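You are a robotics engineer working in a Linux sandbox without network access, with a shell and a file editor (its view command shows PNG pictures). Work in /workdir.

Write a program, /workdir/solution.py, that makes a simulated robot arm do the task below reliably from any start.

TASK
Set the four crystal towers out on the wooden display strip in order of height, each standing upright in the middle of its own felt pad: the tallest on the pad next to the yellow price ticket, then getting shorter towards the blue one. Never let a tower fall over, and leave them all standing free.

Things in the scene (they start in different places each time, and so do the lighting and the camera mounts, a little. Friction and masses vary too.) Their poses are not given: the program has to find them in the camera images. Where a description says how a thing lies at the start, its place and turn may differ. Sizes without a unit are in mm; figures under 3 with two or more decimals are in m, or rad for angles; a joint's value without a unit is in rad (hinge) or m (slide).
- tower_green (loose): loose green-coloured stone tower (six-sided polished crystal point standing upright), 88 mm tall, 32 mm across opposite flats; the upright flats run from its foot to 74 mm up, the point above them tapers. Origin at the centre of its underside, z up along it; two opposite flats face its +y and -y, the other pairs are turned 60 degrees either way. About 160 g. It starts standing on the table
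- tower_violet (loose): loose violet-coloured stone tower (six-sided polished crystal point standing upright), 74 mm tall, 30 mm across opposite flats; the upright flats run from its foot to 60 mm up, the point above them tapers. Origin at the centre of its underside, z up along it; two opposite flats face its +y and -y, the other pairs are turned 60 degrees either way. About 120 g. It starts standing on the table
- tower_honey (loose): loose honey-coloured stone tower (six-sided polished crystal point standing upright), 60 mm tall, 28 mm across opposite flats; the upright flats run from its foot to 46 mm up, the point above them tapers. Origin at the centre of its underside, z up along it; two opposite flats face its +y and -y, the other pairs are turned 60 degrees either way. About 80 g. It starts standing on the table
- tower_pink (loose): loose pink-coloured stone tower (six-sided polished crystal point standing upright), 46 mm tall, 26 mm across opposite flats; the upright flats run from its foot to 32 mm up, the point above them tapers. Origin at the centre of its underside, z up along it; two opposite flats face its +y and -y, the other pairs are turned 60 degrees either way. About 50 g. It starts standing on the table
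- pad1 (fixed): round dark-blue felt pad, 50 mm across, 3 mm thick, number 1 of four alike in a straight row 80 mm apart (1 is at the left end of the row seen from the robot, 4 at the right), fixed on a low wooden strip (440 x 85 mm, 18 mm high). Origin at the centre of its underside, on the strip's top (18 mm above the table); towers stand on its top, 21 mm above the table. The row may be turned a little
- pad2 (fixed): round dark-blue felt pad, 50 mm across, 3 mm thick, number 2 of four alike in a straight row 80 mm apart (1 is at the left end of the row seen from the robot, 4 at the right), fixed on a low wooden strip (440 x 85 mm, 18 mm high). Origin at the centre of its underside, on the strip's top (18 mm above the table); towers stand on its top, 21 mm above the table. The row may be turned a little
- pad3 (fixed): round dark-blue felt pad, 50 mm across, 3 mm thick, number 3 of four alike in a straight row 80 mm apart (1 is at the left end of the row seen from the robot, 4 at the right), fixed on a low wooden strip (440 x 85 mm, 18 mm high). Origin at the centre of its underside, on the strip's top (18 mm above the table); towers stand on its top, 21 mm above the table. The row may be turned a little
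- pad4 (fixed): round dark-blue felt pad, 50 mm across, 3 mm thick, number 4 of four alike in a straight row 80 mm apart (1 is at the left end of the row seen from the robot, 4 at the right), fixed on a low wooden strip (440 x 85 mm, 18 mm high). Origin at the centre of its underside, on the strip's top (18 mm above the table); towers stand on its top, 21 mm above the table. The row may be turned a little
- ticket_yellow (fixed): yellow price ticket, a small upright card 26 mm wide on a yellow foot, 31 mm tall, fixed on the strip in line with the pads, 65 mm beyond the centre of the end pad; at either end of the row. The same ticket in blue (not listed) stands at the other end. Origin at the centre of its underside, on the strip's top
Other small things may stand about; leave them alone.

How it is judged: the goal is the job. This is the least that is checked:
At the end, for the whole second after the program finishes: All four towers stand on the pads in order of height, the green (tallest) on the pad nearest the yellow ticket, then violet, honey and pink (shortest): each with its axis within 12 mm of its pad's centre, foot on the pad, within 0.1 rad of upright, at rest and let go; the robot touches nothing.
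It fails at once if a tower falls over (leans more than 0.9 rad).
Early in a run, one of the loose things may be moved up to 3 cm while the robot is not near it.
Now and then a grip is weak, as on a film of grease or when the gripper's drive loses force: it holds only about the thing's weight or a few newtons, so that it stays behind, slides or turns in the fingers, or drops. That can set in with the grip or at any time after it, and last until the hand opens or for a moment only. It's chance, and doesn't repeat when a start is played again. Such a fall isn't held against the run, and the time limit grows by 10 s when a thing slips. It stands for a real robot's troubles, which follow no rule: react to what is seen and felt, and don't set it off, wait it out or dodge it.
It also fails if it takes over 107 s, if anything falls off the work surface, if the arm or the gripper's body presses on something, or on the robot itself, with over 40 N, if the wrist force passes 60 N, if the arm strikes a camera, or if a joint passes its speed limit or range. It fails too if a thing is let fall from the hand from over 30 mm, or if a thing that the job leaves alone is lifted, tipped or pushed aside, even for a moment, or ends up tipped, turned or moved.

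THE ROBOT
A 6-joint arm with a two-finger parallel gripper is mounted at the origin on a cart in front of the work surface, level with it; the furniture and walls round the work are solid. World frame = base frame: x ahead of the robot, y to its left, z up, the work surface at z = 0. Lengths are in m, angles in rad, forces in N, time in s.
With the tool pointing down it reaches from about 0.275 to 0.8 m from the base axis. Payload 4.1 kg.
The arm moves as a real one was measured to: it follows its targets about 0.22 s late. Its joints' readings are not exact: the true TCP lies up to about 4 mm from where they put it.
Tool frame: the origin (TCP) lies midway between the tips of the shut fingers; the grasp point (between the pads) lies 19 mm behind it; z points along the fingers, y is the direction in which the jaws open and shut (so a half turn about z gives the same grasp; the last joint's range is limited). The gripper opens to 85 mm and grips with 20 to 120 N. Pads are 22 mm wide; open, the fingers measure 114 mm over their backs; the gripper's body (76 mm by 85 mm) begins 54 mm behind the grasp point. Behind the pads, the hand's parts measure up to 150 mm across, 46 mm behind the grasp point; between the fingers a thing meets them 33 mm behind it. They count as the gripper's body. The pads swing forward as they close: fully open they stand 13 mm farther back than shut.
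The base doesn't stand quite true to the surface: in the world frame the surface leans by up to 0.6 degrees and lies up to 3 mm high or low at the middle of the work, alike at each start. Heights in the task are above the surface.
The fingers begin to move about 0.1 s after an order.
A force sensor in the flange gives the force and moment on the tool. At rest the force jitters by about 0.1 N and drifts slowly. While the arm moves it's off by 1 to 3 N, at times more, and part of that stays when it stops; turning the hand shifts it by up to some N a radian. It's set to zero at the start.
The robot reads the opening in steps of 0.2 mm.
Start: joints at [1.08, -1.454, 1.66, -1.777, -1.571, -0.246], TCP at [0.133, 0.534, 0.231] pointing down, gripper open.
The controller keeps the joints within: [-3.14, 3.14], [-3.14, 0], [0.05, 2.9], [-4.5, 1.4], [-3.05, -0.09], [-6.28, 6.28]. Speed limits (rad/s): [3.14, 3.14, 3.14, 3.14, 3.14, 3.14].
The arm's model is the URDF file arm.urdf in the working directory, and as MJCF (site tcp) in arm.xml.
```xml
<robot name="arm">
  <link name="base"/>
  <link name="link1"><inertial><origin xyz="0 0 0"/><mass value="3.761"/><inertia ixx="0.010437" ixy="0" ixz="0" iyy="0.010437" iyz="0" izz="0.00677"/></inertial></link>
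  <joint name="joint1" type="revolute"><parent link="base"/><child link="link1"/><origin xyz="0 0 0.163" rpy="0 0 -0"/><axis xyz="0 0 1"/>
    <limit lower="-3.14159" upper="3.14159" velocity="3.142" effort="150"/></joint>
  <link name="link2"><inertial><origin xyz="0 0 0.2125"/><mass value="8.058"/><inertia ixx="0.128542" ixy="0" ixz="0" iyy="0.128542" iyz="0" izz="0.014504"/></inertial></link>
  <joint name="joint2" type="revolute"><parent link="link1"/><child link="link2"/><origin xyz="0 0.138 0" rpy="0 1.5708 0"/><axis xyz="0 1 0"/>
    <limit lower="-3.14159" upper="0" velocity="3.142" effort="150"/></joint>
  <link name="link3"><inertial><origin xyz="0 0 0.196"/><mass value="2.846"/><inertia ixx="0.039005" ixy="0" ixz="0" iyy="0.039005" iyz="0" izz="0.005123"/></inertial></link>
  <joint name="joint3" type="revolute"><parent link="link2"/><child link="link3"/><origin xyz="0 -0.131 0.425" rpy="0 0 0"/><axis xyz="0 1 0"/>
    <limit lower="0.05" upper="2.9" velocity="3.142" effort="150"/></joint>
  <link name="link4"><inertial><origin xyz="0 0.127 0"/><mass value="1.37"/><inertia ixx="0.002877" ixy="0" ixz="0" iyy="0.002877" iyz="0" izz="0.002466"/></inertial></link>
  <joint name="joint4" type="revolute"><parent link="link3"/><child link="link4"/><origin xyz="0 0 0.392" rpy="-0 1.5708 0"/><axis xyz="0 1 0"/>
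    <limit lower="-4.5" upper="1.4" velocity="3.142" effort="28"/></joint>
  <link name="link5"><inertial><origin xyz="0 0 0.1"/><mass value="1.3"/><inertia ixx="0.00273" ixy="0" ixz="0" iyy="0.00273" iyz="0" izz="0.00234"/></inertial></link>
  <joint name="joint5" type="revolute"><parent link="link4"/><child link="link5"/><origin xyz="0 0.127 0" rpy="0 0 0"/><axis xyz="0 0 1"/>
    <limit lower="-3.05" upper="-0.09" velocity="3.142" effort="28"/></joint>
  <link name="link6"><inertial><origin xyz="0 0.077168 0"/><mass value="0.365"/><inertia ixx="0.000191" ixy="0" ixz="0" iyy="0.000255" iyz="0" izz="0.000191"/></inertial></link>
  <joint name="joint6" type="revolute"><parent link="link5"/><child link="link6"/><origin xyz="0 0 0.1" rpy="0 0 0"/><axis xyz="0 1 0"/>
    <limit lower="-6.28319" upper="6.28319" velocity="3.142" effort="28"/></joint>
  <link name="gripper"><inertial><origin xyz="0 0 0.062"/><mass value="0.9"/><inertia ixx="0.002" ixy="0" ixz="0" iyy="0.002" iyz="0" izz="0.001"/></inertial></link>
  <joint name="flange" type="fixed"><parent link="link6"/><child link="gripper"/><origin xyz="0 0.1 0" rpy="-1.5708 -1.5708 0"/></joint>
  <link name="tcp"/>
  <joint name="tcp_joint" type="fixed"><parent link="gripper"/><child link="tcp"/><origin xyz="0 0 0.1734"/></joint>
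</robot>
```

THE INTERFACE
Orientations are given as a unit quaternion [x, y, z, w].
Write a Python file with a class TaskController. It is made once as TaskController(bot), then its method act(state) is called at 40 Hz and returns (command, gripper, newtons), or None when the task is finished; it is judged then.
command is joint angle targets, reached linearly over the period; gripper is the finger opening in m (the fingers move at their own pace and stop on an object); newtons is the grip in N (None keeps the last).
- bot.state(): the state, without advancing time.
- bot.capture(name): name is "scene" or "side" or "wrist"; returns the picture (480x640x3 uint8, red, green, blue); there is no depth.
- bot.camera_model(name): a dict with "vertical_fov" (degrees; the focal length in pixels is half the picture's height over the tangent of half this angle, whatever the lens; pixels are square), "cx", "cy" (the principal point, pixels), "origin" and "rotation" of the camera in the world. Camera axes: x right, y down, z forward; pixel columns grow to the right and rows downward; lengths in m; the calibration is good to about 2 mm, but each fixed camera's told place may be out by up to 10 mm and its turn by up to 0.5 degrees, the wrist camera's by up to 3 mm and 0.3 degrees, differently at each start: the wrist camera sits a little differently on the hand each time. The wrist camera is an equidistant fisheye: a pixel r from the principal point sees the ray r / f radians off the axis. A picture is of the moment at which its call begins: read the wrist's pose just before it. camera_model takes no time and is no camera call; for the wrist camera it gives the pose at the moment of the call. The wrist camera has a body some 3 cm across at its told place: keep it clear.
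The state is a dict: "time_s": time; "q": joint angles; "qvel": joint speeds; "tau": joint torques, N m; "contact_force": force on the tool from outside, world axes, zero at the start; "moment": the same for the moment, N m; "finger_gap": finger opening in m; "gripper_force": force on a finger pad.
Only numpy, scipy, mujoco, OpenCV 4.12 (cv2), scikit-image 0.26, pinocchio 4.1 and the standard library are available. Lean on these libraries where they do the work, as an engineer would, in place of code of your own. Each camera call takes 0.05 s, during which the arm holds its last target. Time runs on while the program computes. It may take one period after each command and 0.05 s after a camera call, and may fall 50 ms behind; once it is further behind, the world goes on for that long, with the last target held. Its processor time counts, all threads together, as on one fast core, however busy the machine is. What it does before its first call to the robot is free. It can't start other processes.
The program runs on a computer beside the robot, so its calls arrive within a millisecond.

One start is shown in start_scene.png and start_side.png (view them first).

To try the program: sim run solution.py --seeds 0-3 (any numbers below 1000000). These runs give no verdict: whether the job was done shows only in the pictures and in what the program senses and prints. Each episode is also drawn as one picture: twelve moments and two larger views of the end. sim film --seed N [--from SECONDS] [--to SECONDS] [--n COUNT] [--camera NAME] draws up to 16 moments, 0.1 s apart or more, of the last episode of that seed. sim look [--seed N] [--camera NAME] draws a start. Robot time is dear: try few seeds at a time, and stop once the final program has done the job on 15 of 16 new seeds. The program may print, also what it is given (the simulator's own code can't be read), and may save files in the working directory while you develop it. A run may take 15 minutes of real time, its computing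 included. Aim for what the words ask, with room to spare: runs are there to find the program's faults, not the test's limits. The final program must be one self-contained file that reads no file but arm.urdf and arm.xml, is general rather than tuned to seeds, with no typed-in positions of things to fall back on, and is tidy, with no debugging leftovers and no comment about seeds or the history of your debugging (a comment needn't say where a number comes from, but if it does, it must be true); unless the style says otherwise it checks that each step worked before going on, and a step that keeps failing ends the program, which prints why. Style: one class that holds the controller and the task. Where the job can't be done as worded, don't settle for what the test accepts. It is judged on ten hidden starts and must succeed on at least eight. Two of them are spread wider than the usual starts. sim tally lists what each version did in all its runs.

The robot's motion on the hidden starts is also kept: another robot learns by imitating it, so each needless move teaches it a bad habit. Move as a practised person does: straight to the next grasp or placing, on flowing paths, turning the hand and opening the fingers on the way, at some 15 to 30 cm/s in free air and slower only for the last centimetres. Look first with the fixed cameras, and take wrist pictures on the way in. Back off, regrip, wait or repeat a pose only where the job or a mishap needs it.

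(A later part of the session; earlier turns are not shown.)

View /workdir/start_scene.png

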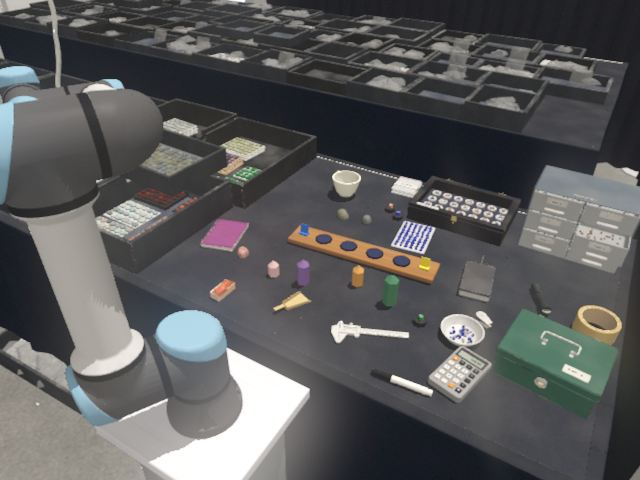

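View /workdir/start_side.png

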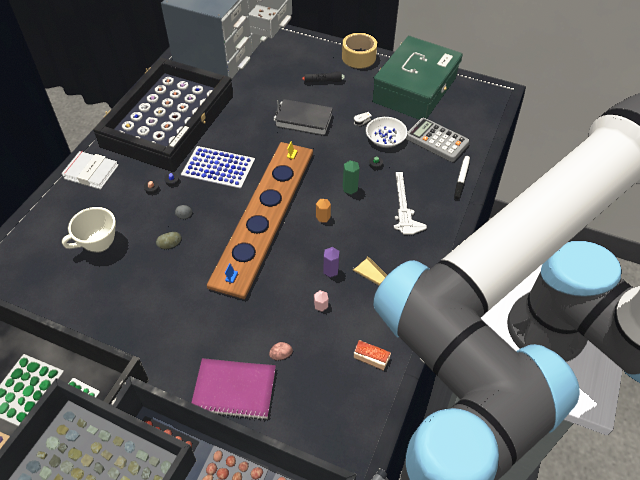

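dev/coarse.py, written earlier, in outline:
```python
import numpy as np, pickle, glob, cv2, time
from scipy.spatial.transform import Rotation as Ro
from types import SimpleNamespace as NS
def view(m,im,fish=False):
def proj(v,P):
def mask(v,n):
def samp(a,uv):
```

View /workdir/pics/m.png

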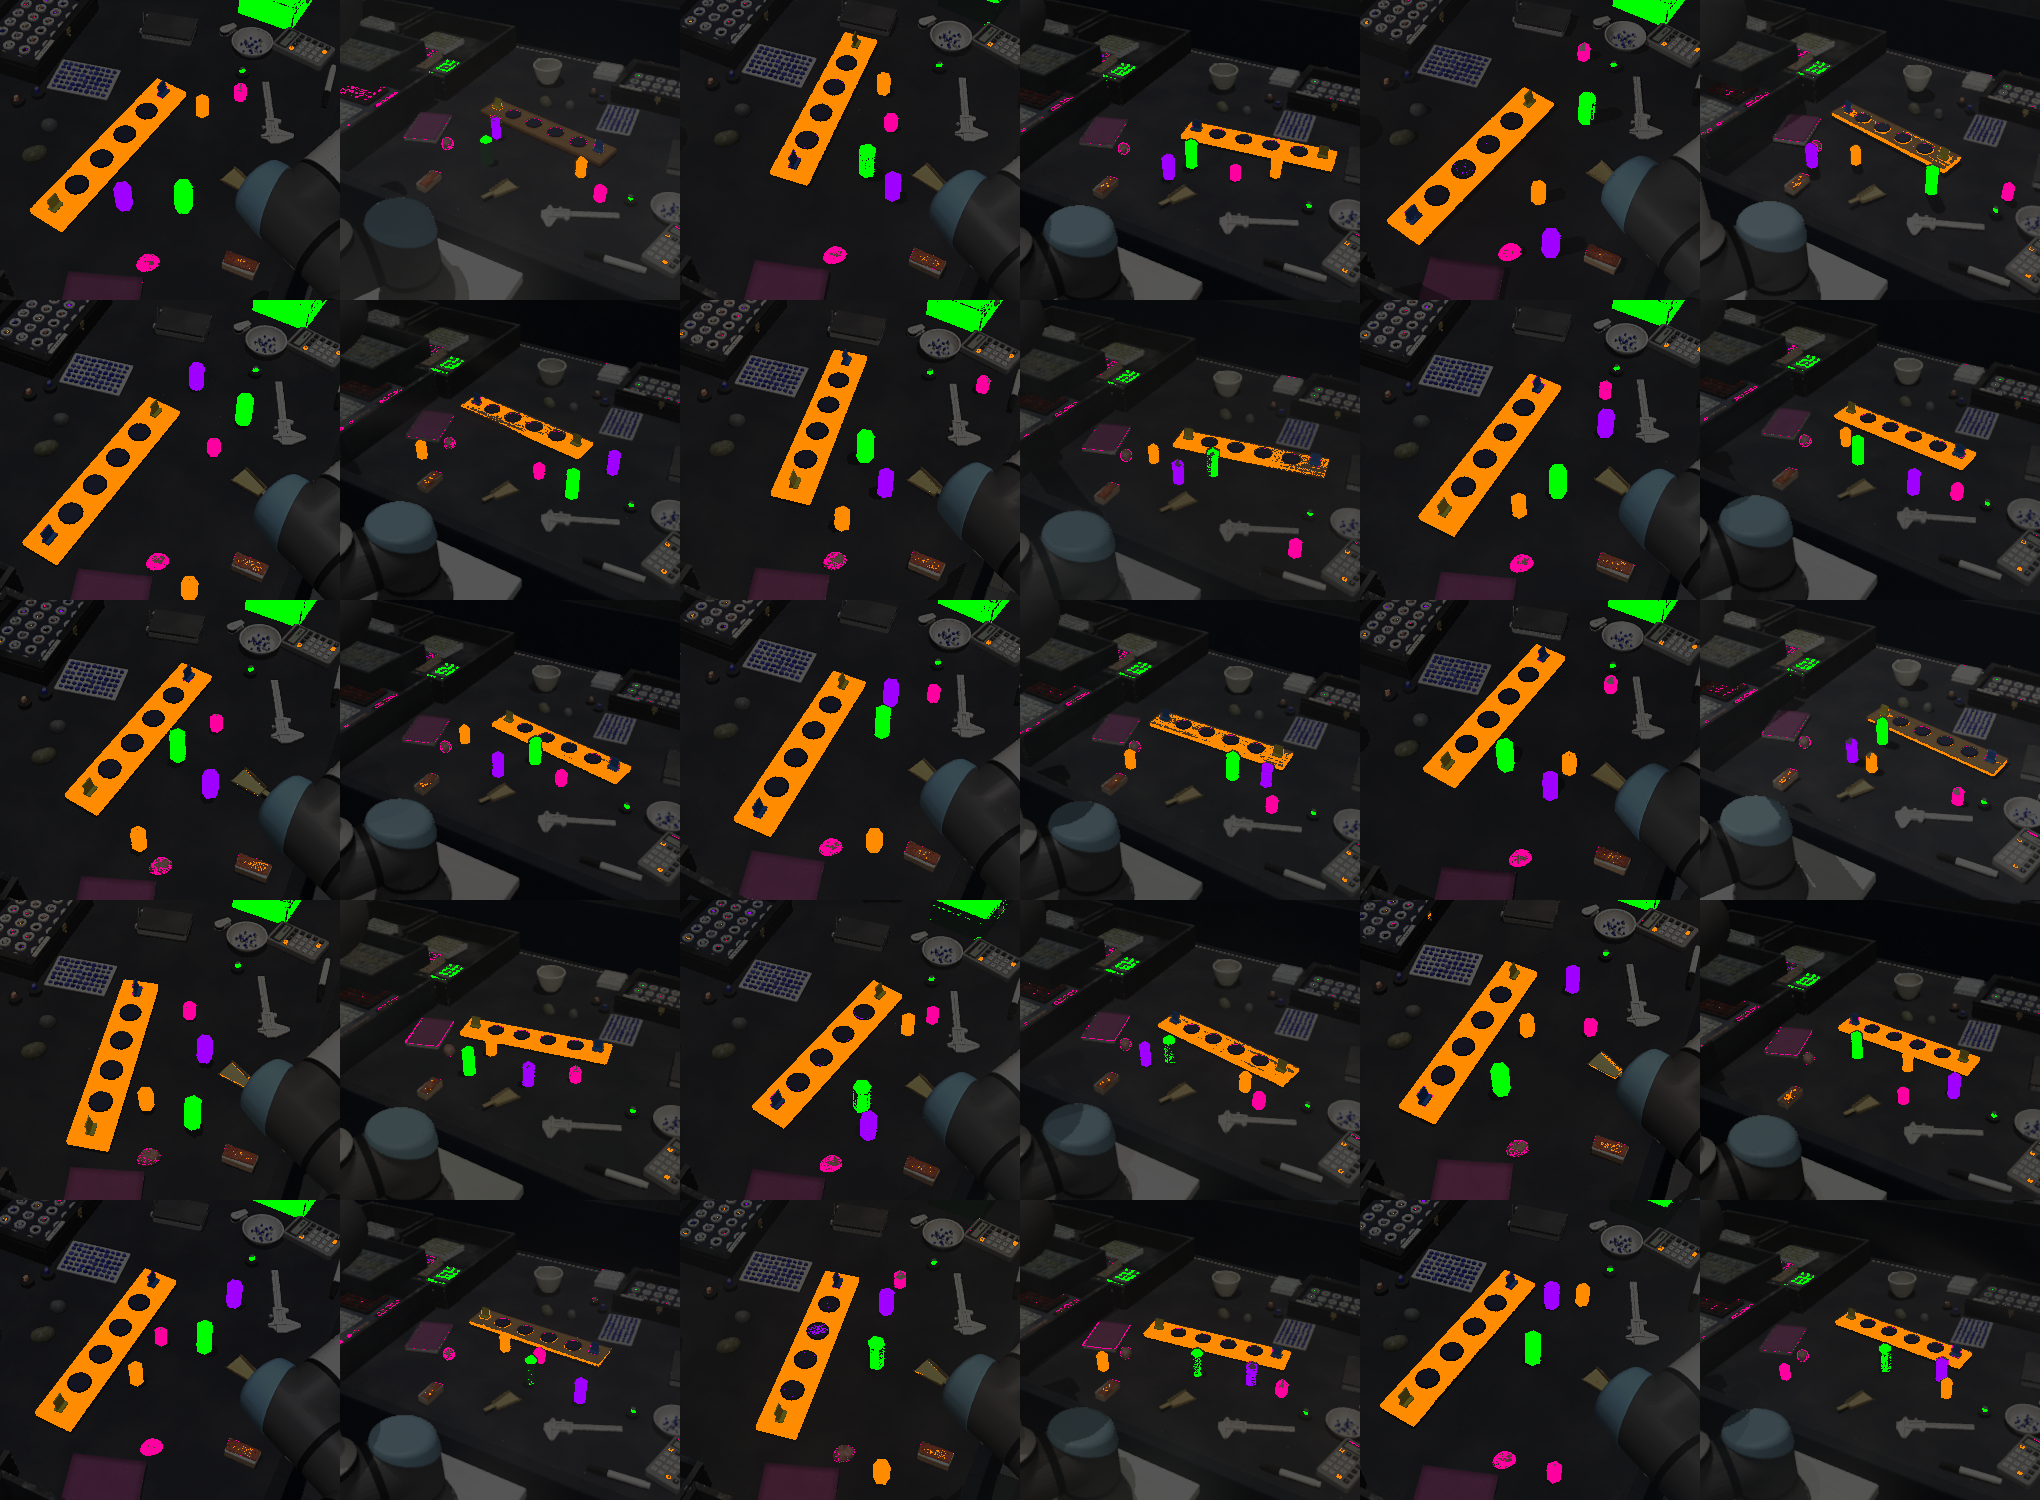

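```bash
cd /workdir; cat > dev/probe1.py <<'E'
import numpy as np, pickle, os, glob, cv2, mujoco
from scipy.spatial.transform import Rotation as Ro
T={'green':(.088,138,28),'violet':(.074,272,20)}
class TaskController:
    def __init__(s,bot):
        s.bot=bot; s.m=mujoco.MjModel.from_xml_path('arm.xml'); s.d=mujoco.MjData(s.m); s.g=s.run(); s.log=[]; s.pics=[]
    def fk(s,q):
        s.d.qpos[:]=q; mujoco.mj_kinematics(s.m,s.d); mujoco.mj_comPos(s.m,s.d); return s.d.site_xpos[0].copy(),s.d.site_xmat[0].reshape(3,3).copy()
    def ik(s,p,R,q):
        q=q.copy();J=np.zeros((6,6))
        for i in range(4):
            a,b=s.fk(q); mujoco.mj_jacSite(s.m,s.d,J[:3],J[3:],0)
            q+=np.linalg.solve(J,np.r_[p-a,Ro.from_matrix(R@b.T).as_rotvec()])
        return q
    def act(s,st):
        s.st=st; r=next(s.g,None)
        if r is None: pickle.dump((s.log,s.pics),open(f'/workdir/data/p1_{os.getpid()}.pkl','wb'))
        else: s.log.append((st,r))
        return r
    def cap(s,c):
        st=s.bot.state(); m=s.bot.camera_model(c); im=s.bot.capture(c); s.pics.append((c,m,im,st)); return m,im
    def mv(s,p,yaw,T,g,n=0):
        p0,y0=s.p,s.y; N=int(T*40)
        for i in range(1,N+1):
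            u=i/N;u=u*u*(3-2*u); s.p=p0+(p-p0)*u; s.y=y0+(yaw-y0)*u
            s.q=s.ik(s.p,Ro.from_euler('xz',[np.pi,s.y]).as_matrix(),s.q)
            if n and i%n==0: s.cap('wrist')
            yield s.q,g,20
    def run(s):
        s.q=s.st['q']; s.p,R=s.fk(s.q); s.y=np.arctan2(R[1,0],R[0,0])
        s.cap('scene'); m,im=s.cap('side'); s.cap('wrist')
        hsv=cv2.cvtColor(im,cv2.COLOR_RGB2HSV_FULL); P={}
        for n,(H,h,t) in T.items():
            k=((abs(hsv[...,0]*1.406-h)<t)&(hsv[...,1]>70)&(hsv[...,2]>30)).astype('u1'); k[:145]=0;k[:,:220]=0
            _,l,st,ce=cv2.connectedComponentsWithStats(k); i=1+st[1:,4].argmax()
            f=240/np.tan(np.radians(m['vertical_fov'])/2); r=Ro.from_quat(m['rotation']).apply([(ce[i,0]-m['cx'])/f,(ce[i,1]-m['cy'])/f,1])
            P[n]=m['origin']+r*(H*.45-m['origin'][2])/r[2]
        print(P)
        g=P['green']
        yield from s.mv(np.r_[g[:2],.14],0,2.6,.085,26)
        yield from s.mv(np.r_[g[:2],.07],0,1,.07,13)
        yield from s.mv(np.r_[g[:2],.13],0,.8,.07)
        yield from s.mv(np.r_[.62,0,.13],.3,1.2,.055,16)
        yield from s.mv(np.r_[.5,-.13,.11],0,1.2,.045,16)
        yield from s.mv(np.r_[.5,-.13,.11],0,.5,.03,20)
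        s.cap('scene');s.cap('side')
E
sim run dev/probe1.py --seeds 0-1; cat > dev/v1.py <<'E'
import pickle,glob,numpy as np,cv2
for k,fn in enumerate(sorted(glob.glob('data/p1_*'))):
    log,pics=pickle.load(open(fn,'rb'))
    ims=[p[2] for p in pics if p[0]=='wrist'][2:]+[pics[-1][2],pics[-2][2]]
    ims=ims[:6]+ims[7:9]+ims[-4:]
    cv2.imwrite(f'pics/m{k}.png',np.vstack([np.hstack(ims[i:i+3]) for i in (0,3,6,9)])[...,::-1])
E
python3 dev/v1.py; python3 -c "import matplotlib"
```

View /workdir/pics/m0.png

```text
seed 0: ran (9.55 s)
  peaks (forces smoothed over 0.04 s; joint_speed as a share of its limit): {'wrist_N': 0.91, 'joint_speed': 0.21}
  printed:
    {'green': array([0.43516484, 0.12316921, 0.0396    ]), 'violet': array([0.54541541, 0.16468638, 0.0333    ])}
seed 1: ran (9.55 s)
  peaks (forces smoothed over 0.04 s; joint_speed as a share of its limit): {'wrist_N': 1.01, 'joint_speed': 0.2}
  printed:
    {'green': array([0.40333643, 0.1479216 , 0.0396    ]), 'violet': array([ 0.4375394 , -0.01228173,  0.0333    ])}
seed 0 drawn, picture: /workdir/pics/film_18_0.png
seed 1 drawn, picture: /workdir/pics/film_18_1.png
2 run
Traceback (most recent call last):
  File "<string>", line 1, in <module>
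    import matplotlib
ModuleNotFoundError: No module named 'matplotlib'
```

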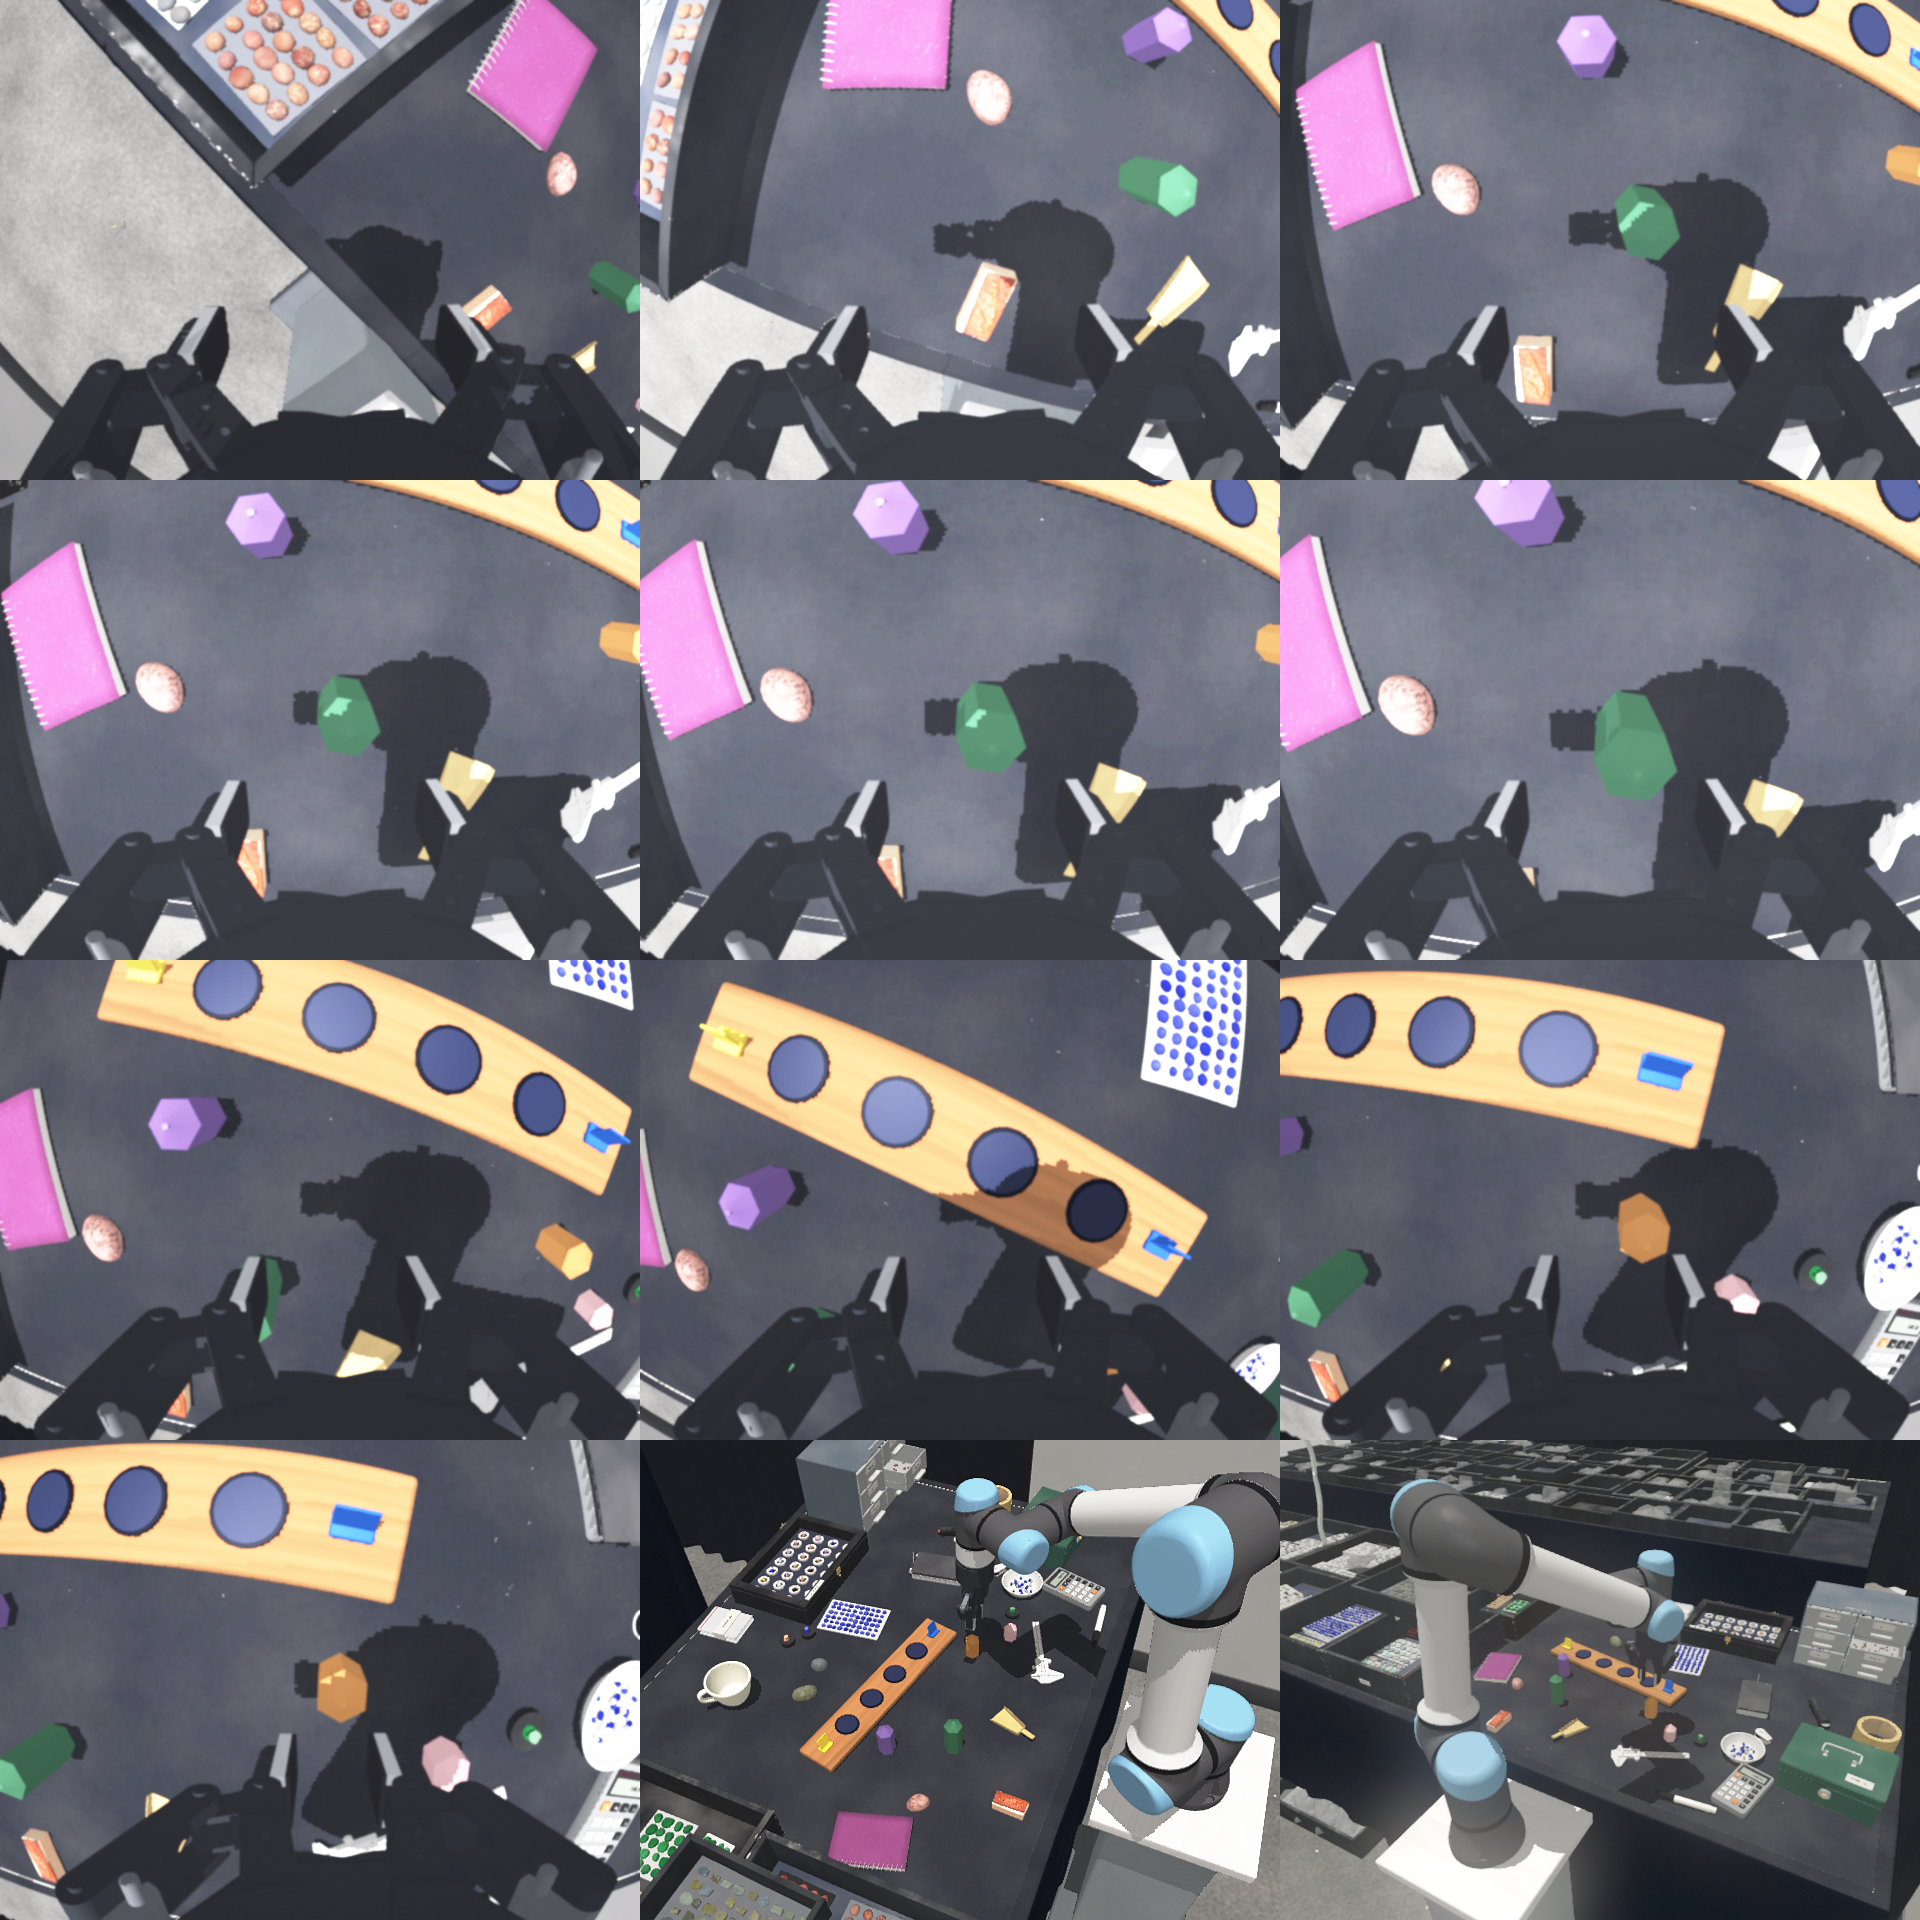

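View /workdir/pics/m1.png

```bash
cd /workdir; cat > dev/v2.py <<'E'
import pickle,glob,numpy as np,cv2
from scipy.optimize import least_squares
from scipy.signal import lsim
np.set_printoptions(precision=4,suppress=True,linewidth=200)
log,pics=pickle.load(open(sorted(glob.glob('data/p1_*'))[0],'rb'))
t=np.array([l[0]['time_s'] for l in log]);q=np.array([l[0]['q'] for l in log]);c=np.array([l[1][0] for l in log])
print(np.unique(np.round(np.diff(t),3),return_counts=True))
tt=np.arange(0,t[-1],.005)
# command knots
kt=np.c_[t[1:]-.025,t[1:]].ravel(); kc=np.stack([np.vstack([c[:1],c[:-2]]),c[:-1]],1).reshape(-1,6)
for j in (0,1,2,5):
    u=np.interp(tt,kt,kc[:,j])-c[0,j]
    def r(p):
        y=lsim(([1],np.polymul([p[1],1],[p[2],1])),u,tt)[1]
        return np.interp(t-p[0],tt,y)+c[0,j]-q[:,j]
    s=least_squares(r,[.1,.08,.03],bounds=(1e-3,1));print(j,s.x,s.fun.std(),abs(s.fun).max())
for l in log[60:150:2]: print(round(l[0]['time_s'],3),l[0]['qvel'][:3],l[0]['contact_force'],round(l[0]['finger_gap'],4),l[1][1],l[0]['gripper_force'])
print(q[-1]-c[-1])
E
python3 dev/v2.py
```

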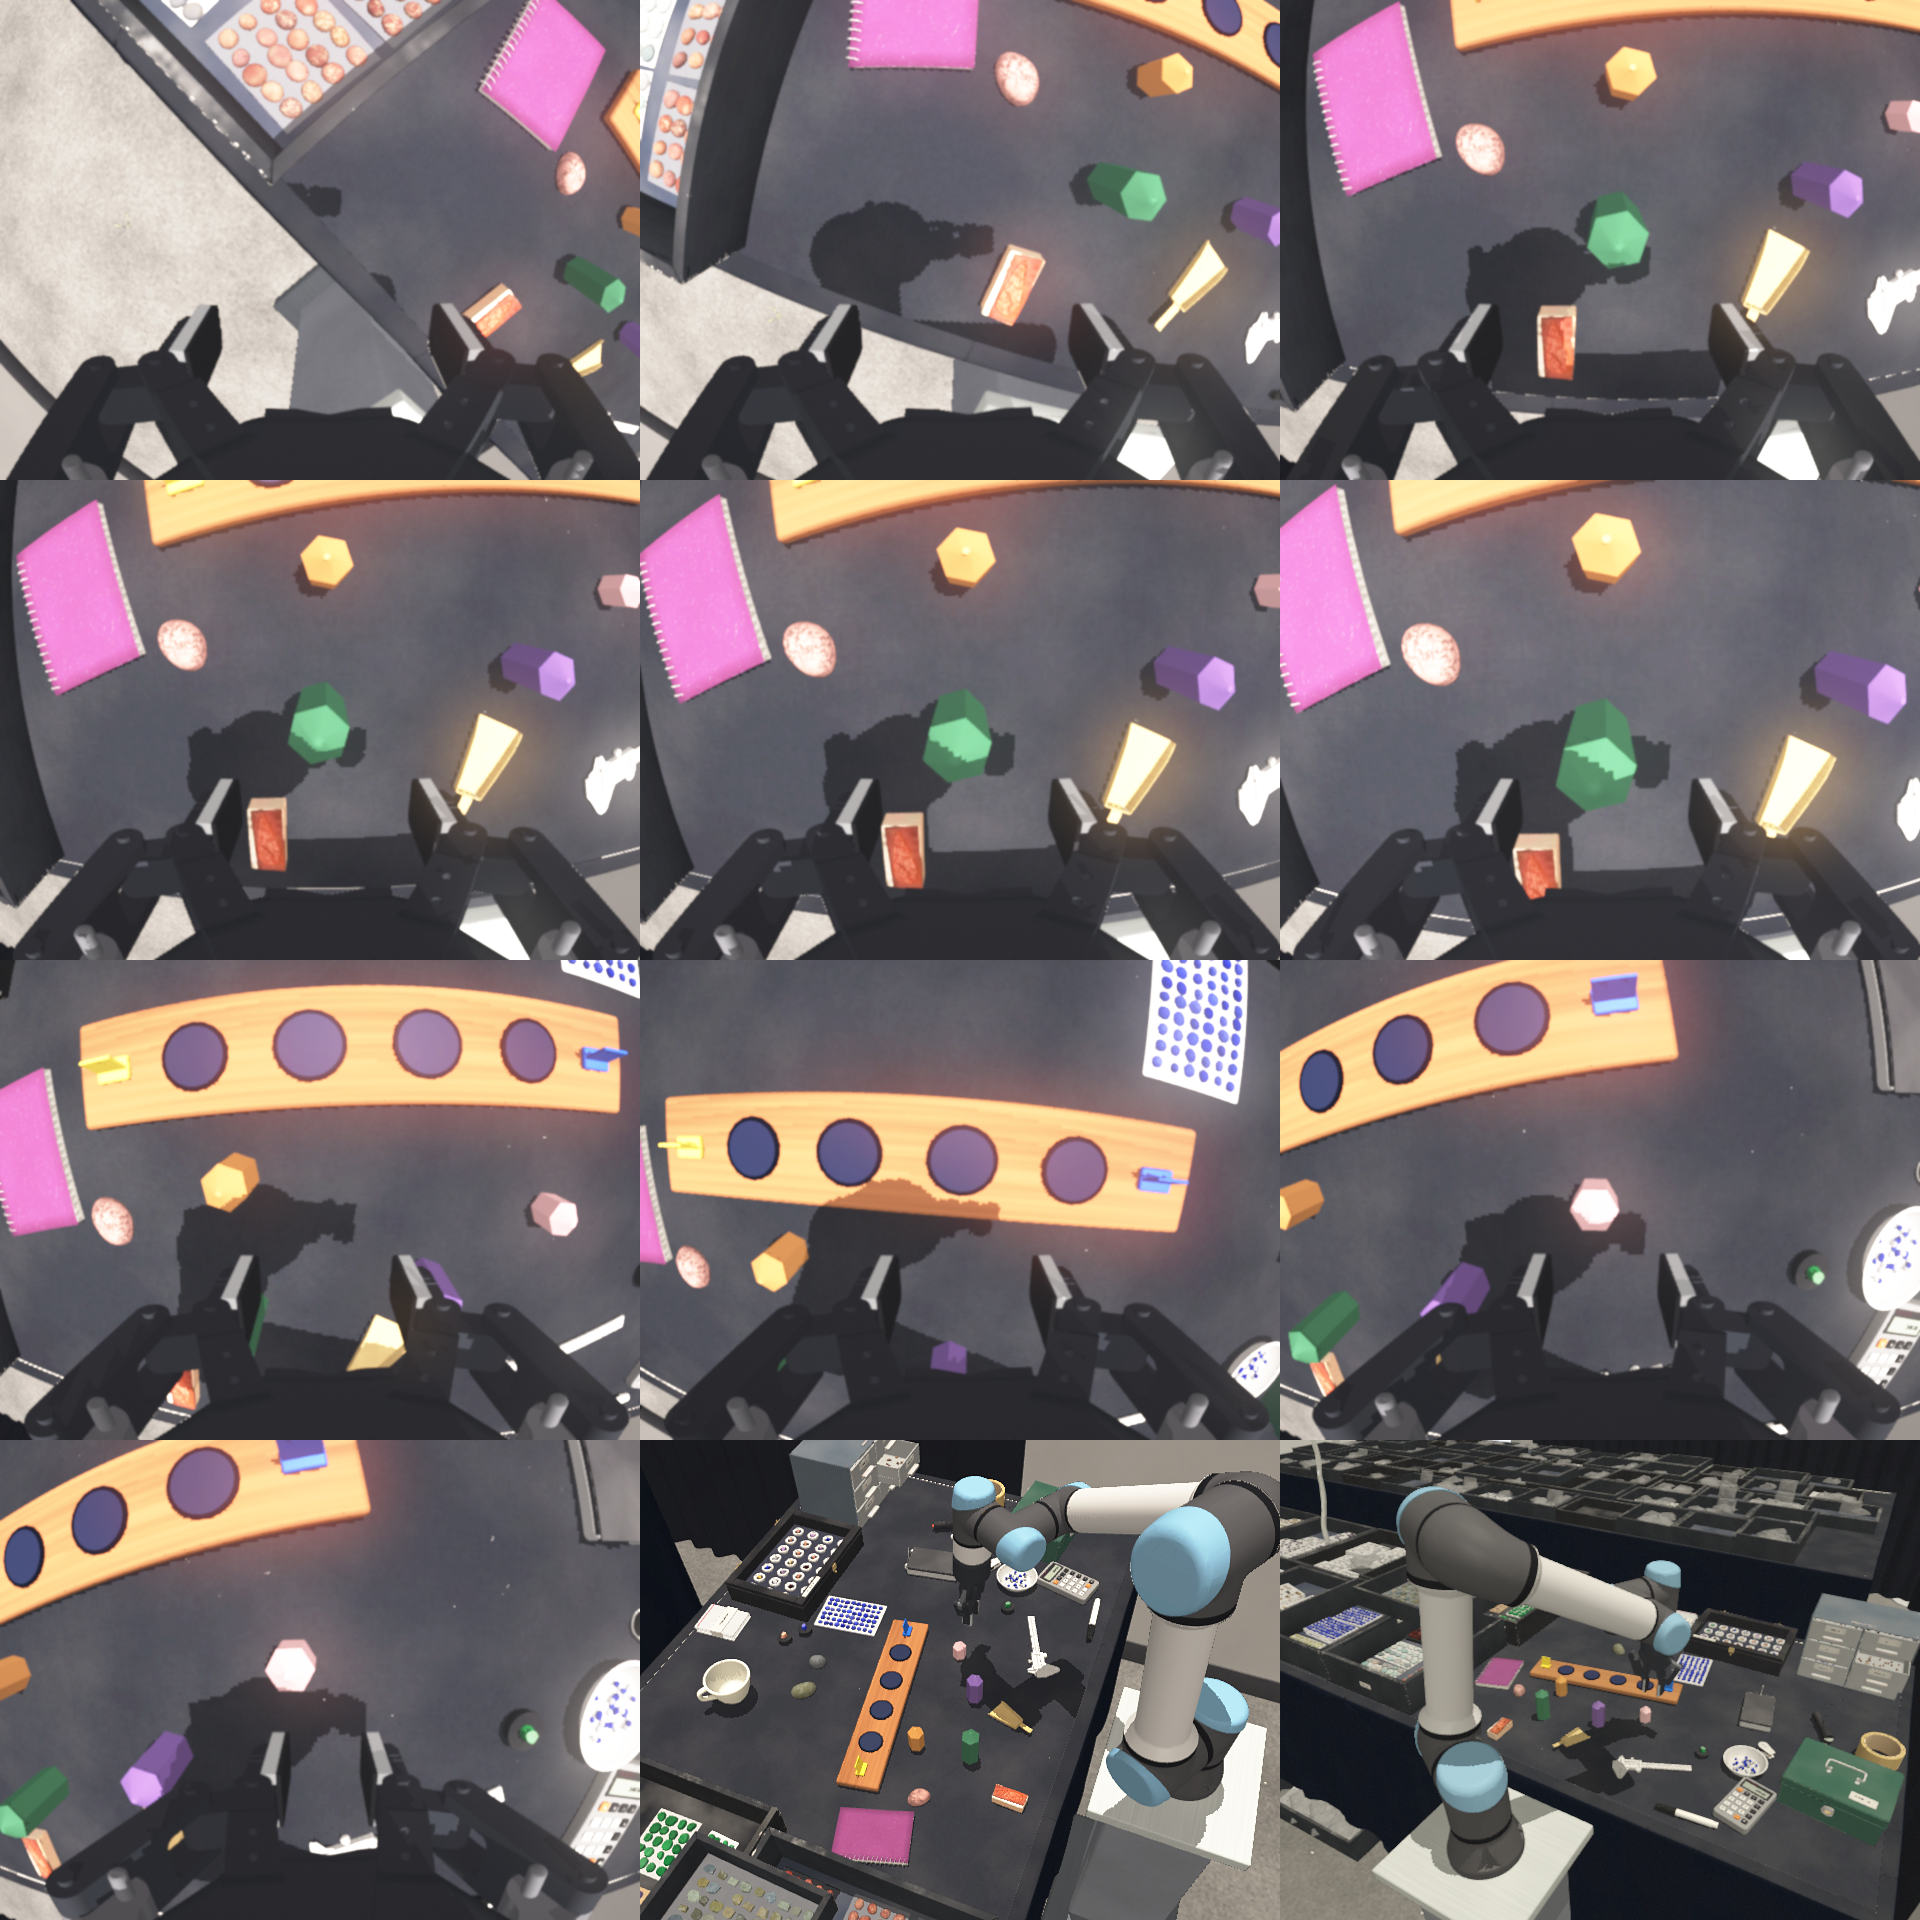

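```text
(array([0.025, 0.075, 0.175]), array([277,  13,   1]))
0 [0.0433 0.1108 0.0614] 4.866436035760335e-05 0.0002532562346777567
1 [0.0442 0.1118 0.0595] 4.7780556831011727e-05 0.00021124629162194708
2 [0.0438 0.1147 0.0571] 5.34611823852596e-05 0.0003198737802574403
5 [0.0391 0.1141 0.0623] 2.29436781079032e-05 0.00012417558838076492
1.75 [-0.6136 -0.1065  0.213 ] [ 2.7671 -0.504  -0.5182] 0.085 0.085 0.0
1.8 [-0.6409 -0.0881  0.2039] [ 2.5464 -1.2237 -0.2755] 0.085 0.085 0.0
1.85 [-0.6588 -0.0684  0.1912] [ 3.8278 -1.7858 -0.4038] 0.085 0.085 0.0
1.9 [-0.6665 -0.0478  0.1731] [ 3.7801 -2.1572 -0.0512] 0.085 0.085 0.0
1.95 [-0.6661 -0.0229  0.156 ] [ 4.5946 -1.9284 -0.5273] 0.085 0.085 0.0
2.0 [-0.6625  0.0007  0.136 ] [ 3.5449 -2.4377 -0.0215] 0.085 0.085 0.0
2.05 [-0.6484  0.0237  0.1142] [ 4.8112 -2.5541  0.015 ] 0.085 0.085 0.0
2.1 [-0.6313  0.0457  0.0942] [ 3.6428 -2.7857  0.4109] 0.085 0.085 0.0
2.15 [-0.6129  0.0644  0.0755] [ 3.4602 -2.3326 -0.4413] 0.085 0.085 0.0
2.25 [-0.5358  0.0978  0.0378] [ 4.9058 -4.0286  0.3426] 0.085 0.085 0.0
2.3 [-0.4446  0.0859  0.0244] [ 4.3286 -3.0291  0.1894] 0.085 0.085 0.0
2.35 [-0.4196  0.0955  0.0125] [ 4.316  -3.7307 -0.4754] 0.085 0.085 0.0
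2.4 [-0.4129  0.1098 -0.0013] [ 4.2041 -3.5181 -0.6037] 0.085 0.085 0.0
2.45 [-0.4097  0.1235 -0.0131] [ 4.1143 -3.1594 -0.3073] 0.085 0.085 0.0
2.5 [-0.3998  0.1338 -0.0238] [ 4.0664 -4.0506 -0.3706] 0.085 0.085 0.0
2.55 [-0.381   0.143  -0.0325] [ 4.4701 -4.2643 -0.216 ] 0.085 0.085 0.0
2.6 [-0.3592  0.1438 -0.0391] [ 4.2563 -4.8763 -0.3409] 0.085 0.085 0.0
2.65 [-0.3321  0.1385 -0.044 ] [ 4.8416 -4.5945 -0.2235] 0.085 0.085 0.0
2.7 [-0.2989  0.1367 -0.0462] [ 4.5328 -4.2515 -0.8461] 0.085 0.085 0.0
2.75 [-0.2678  0.1253 -0.0464] [ 4.8414 -4.3903 -0.6306] 0.085 0.085 0.0
2.8 [-0.2353  0.1169 -0.0449] [ 5.1932 -5.1287 -0.7633] 0.085 0.085 0.0
2.85 [-0.1972  0.1012 -0.0431] [ 4.7888 -5.6983  0.0247] 0.085 0.085 0.0
2.95 [-0.1263  0.0684 -0.0286] [ 5.0597 -5.1185  0.2137] 0.085 0.07 0.0
3.0 [-0.092   0.0471 -0.0211] [ 4.5593 -5.8548 -0.1677] 0.085 0.07 0.0
3.05 [-0.0614  0.0353 -0.0159] [ 5.0632 -5.3779 -0.065 ] 0.085 0.07 0.0
3.1 [-0.0425  0.0313 -0.002 ] [ 5.0334 -4.7924  0.0544] 0.0794 0.07 0.0
3.15 [-0.0311  0.0315  0.0203] [ 4.799  -5.3738 -0.2968] 0.0728 0.07 0.0
3.2 [-0.0183  0.0424  0.0378] [ 4.4582 -5.4667  0.2978] 0.0701 0.07 0.0
3.25 [-0.0133  0.0532  0.0618] [ 4.7831 -5.4311  0.7803] 0.0701 0.07 0.0
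3.35 [-0.006   0.0632  0.0791] [ 4.5112 -5.7571  0.3263] 0.0701 0.07 0.0
3.4 [-0.0015  0.0659  0.0837] [ 4.3355 -5.4665  0.68  ] 0.0701 0.07 0.0
3.45 [-0.0012  0.081   0.0971] [ 4.4103 -5.2878  0.9576] 0.0701 0.07 0.0
3.5 [-0.0009  0.0978  0.1173] [ 4.8241 -4.9101  0.3582] 0.0701 0.07 0.0
3.55 [-0.0027  0.1129  0.1327] [ 4.798  -5.5772  0.1227] 0.0701 0.07 0.0
3.6 [-0.0023  0.127   0.1397] [ 4.3475 -5.4061 -0.214 ] 0.0701 0.07 0.0
3.7 [-0.001   0.1372  0.1408] [ 4.7482 -5.4568  0.029 ] 0.0701 0.07 0.0
3.75 [-0.0014  0.1174  0.1185] [ 4.6477 -5.1834 -0.4403] 0.0701 0.07 0.0
3.8 [0.0021 0.1195 0.1136] [ 4.87   -5.6301  0.5777] 0.0701 0.07 0.0
3.85 [0.0003 0.1228 0.1162] [ 4.8381 -5.54    0.5713] 0.0701 0.07 0.0
3.9 [-0.0001  0.1282  0.113 ] [ 4.8834 -5.6271 -0.1876] 0.0701 0.07 0.0
3.95 [0.0013 0.124  0.1088] [ 4.6087 -5.1203  0.0366] 0.0701 0.07 0.0
4.0 [-0.0003  0.1166  0.0975] [ 4.1955 -4.8476  0.0523] 0.0701 0.07 0.0
4.1 [-0.0003  0.0797  0.0672] [ 4.814  -5.5701 -0.1119] 0.0701 0.07 0.0
4.15 [-0.0006  0.0596  0.0501] [ 4.7756 -5.2282  0.0802] 0.0701 0.07 0.0
4.2 [0.0021 0.0414 0.0347] [ 4.8616 -5.2942  0.136 ] 0.0701 0.07 0.0
[ 0.0004  0.0002 -0.0003  0.0001 -0.      0.    ]
```

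```bash
cd /workdir; cat > dev/v3.py <<'E'
import sys; sys.path.insert(0,'dev')
from coarse import *
import mujoco, scipy
print(scipy.__version__)
m=mujoco.MjModel.from_xml_path('arm.xml'); D=mujoco.MjData(m)
out=[]
for fn in sorted(glob.glob('data/p0_*'))[:12]:
    d=pickle.load(open(fn,'rb')); v=view(*d['wrist'],True)
    D.qpos[:]=d['st']['q']; mujoco.mj_kinematics(m,D); p=D.site_xpos[0];R=D.site_xmat[0].reshape(3,3)
    im=cv2.resize(v.im[285:385,150:510],None,fx=2.7,fy=2.7,interpolation=cv2.INTER_CUBIC)
    im=(255*(im/255)**.6).astype('u1')
    for s in(-1,1):
        for x in (.011,-.011):
          for z in np.linspace(-.013,-.0505,5):
            uv=(proj(v,p+R@[x,s*.0427,z])-[150,285]+.5)*2.7-.5
            cv2.circle(im,tuple(int(round(a)) for a in uv),1,(255,0,0),-1)
    out.append(im)
cv2.imwrite('pics/m.png',np.vstack([np.hstack(out[i:i+2]) for i in range(0,12,2)])[...,::-1])
E
python3 dev/v3.py
```

View /workdir/pics/m.png

```text
1.16.1
```

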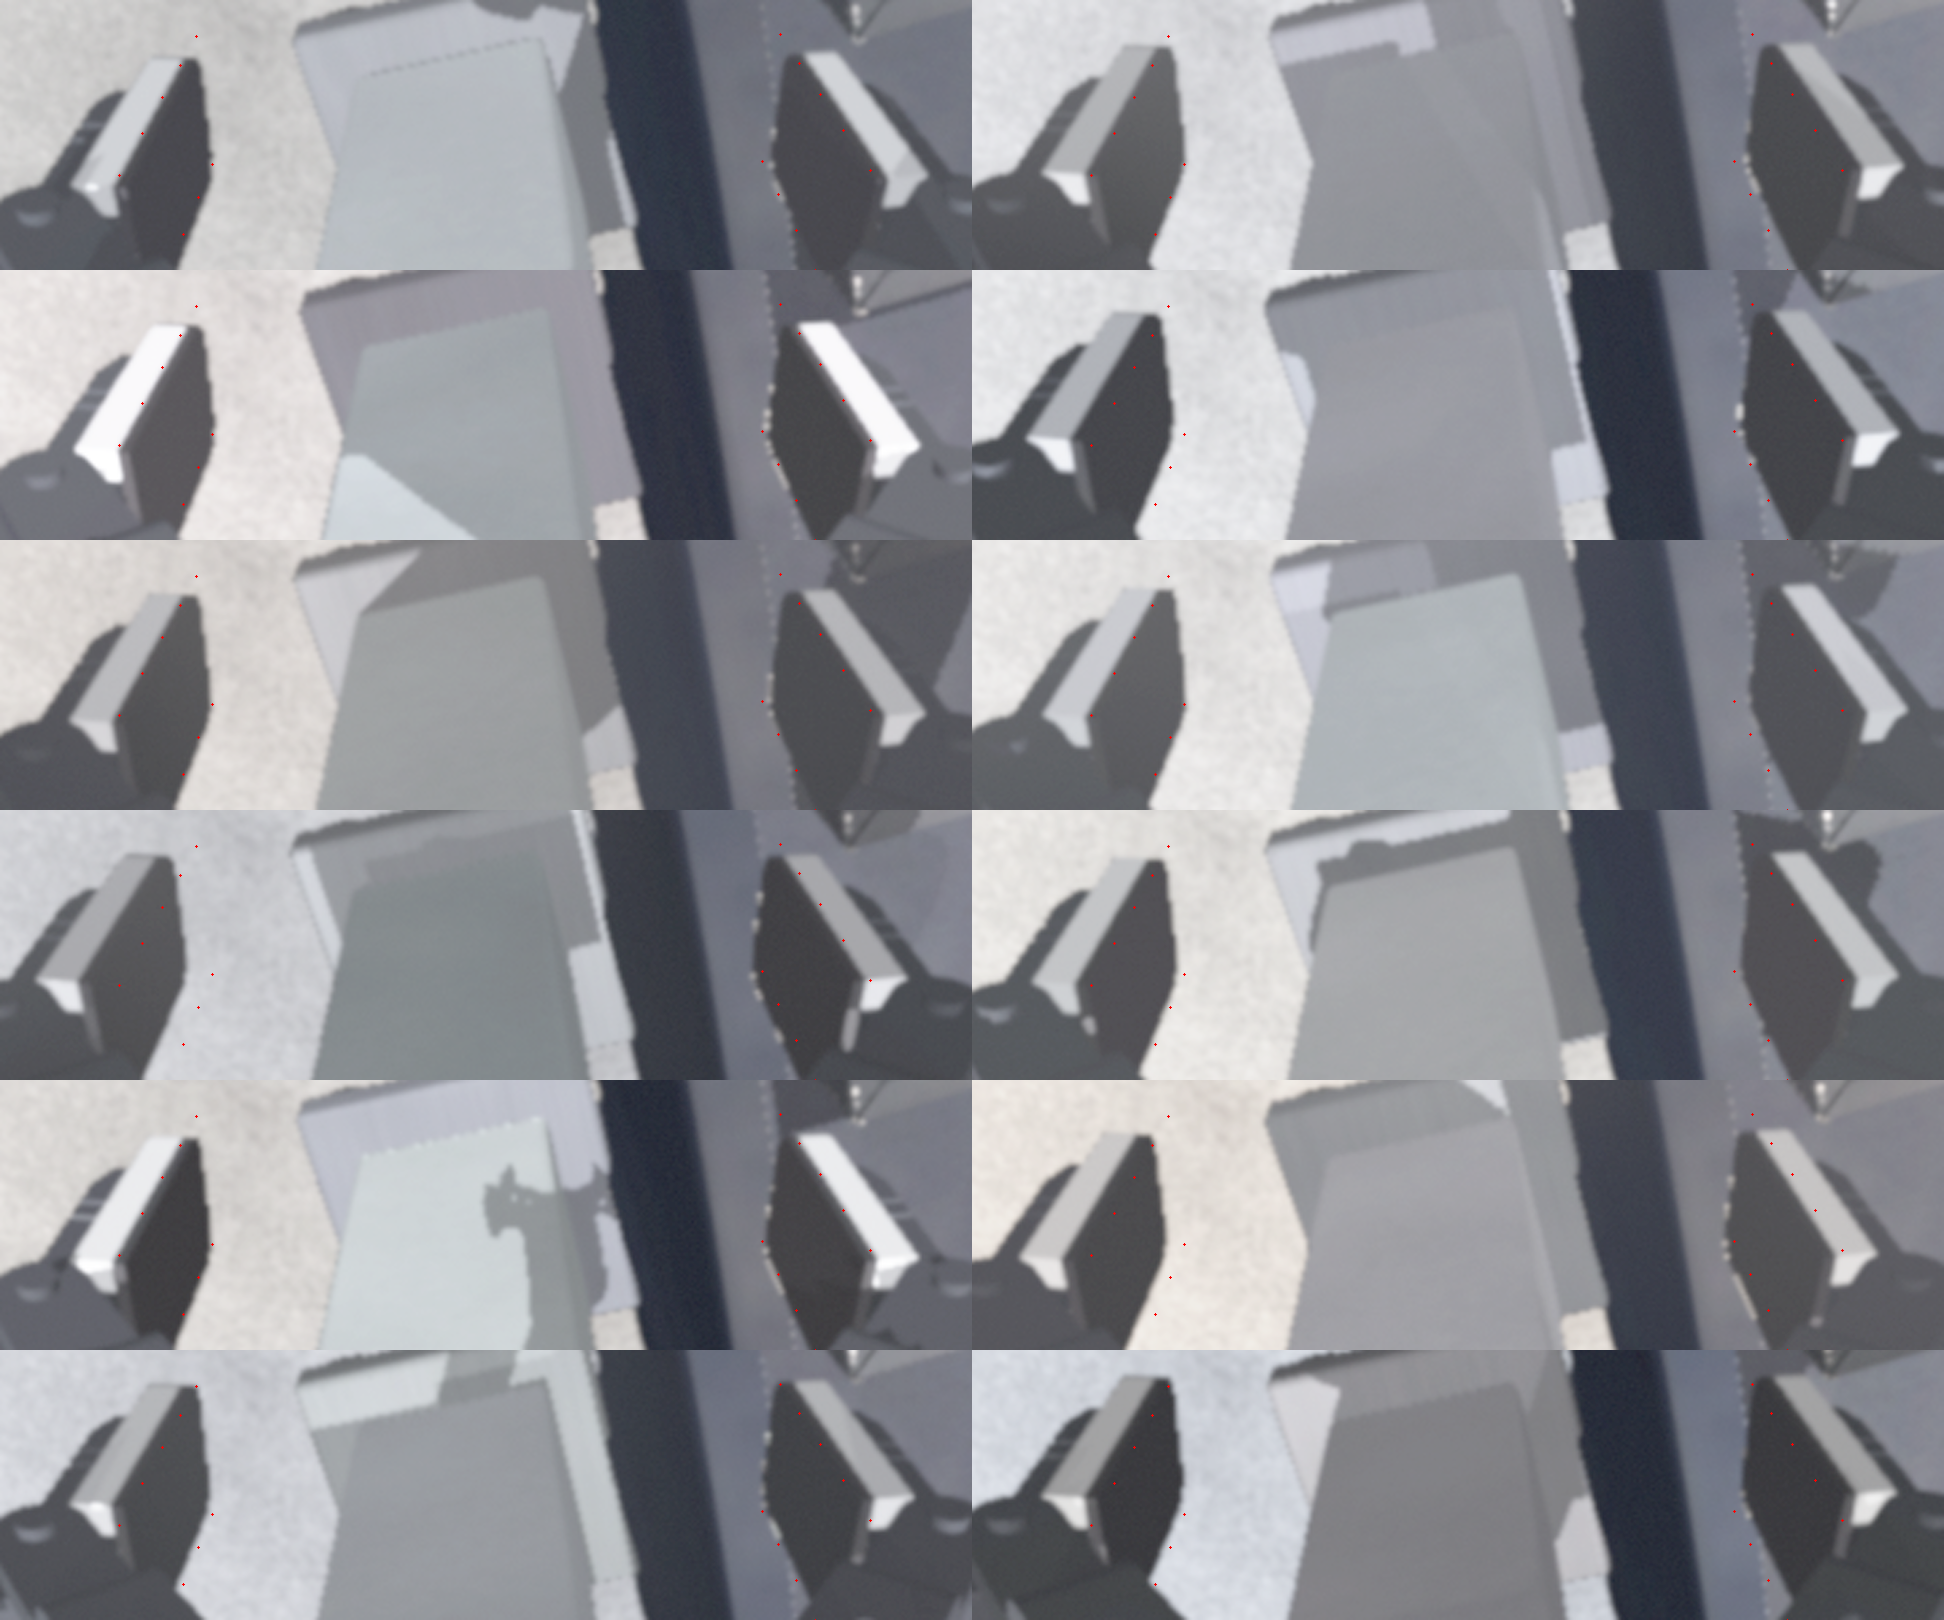

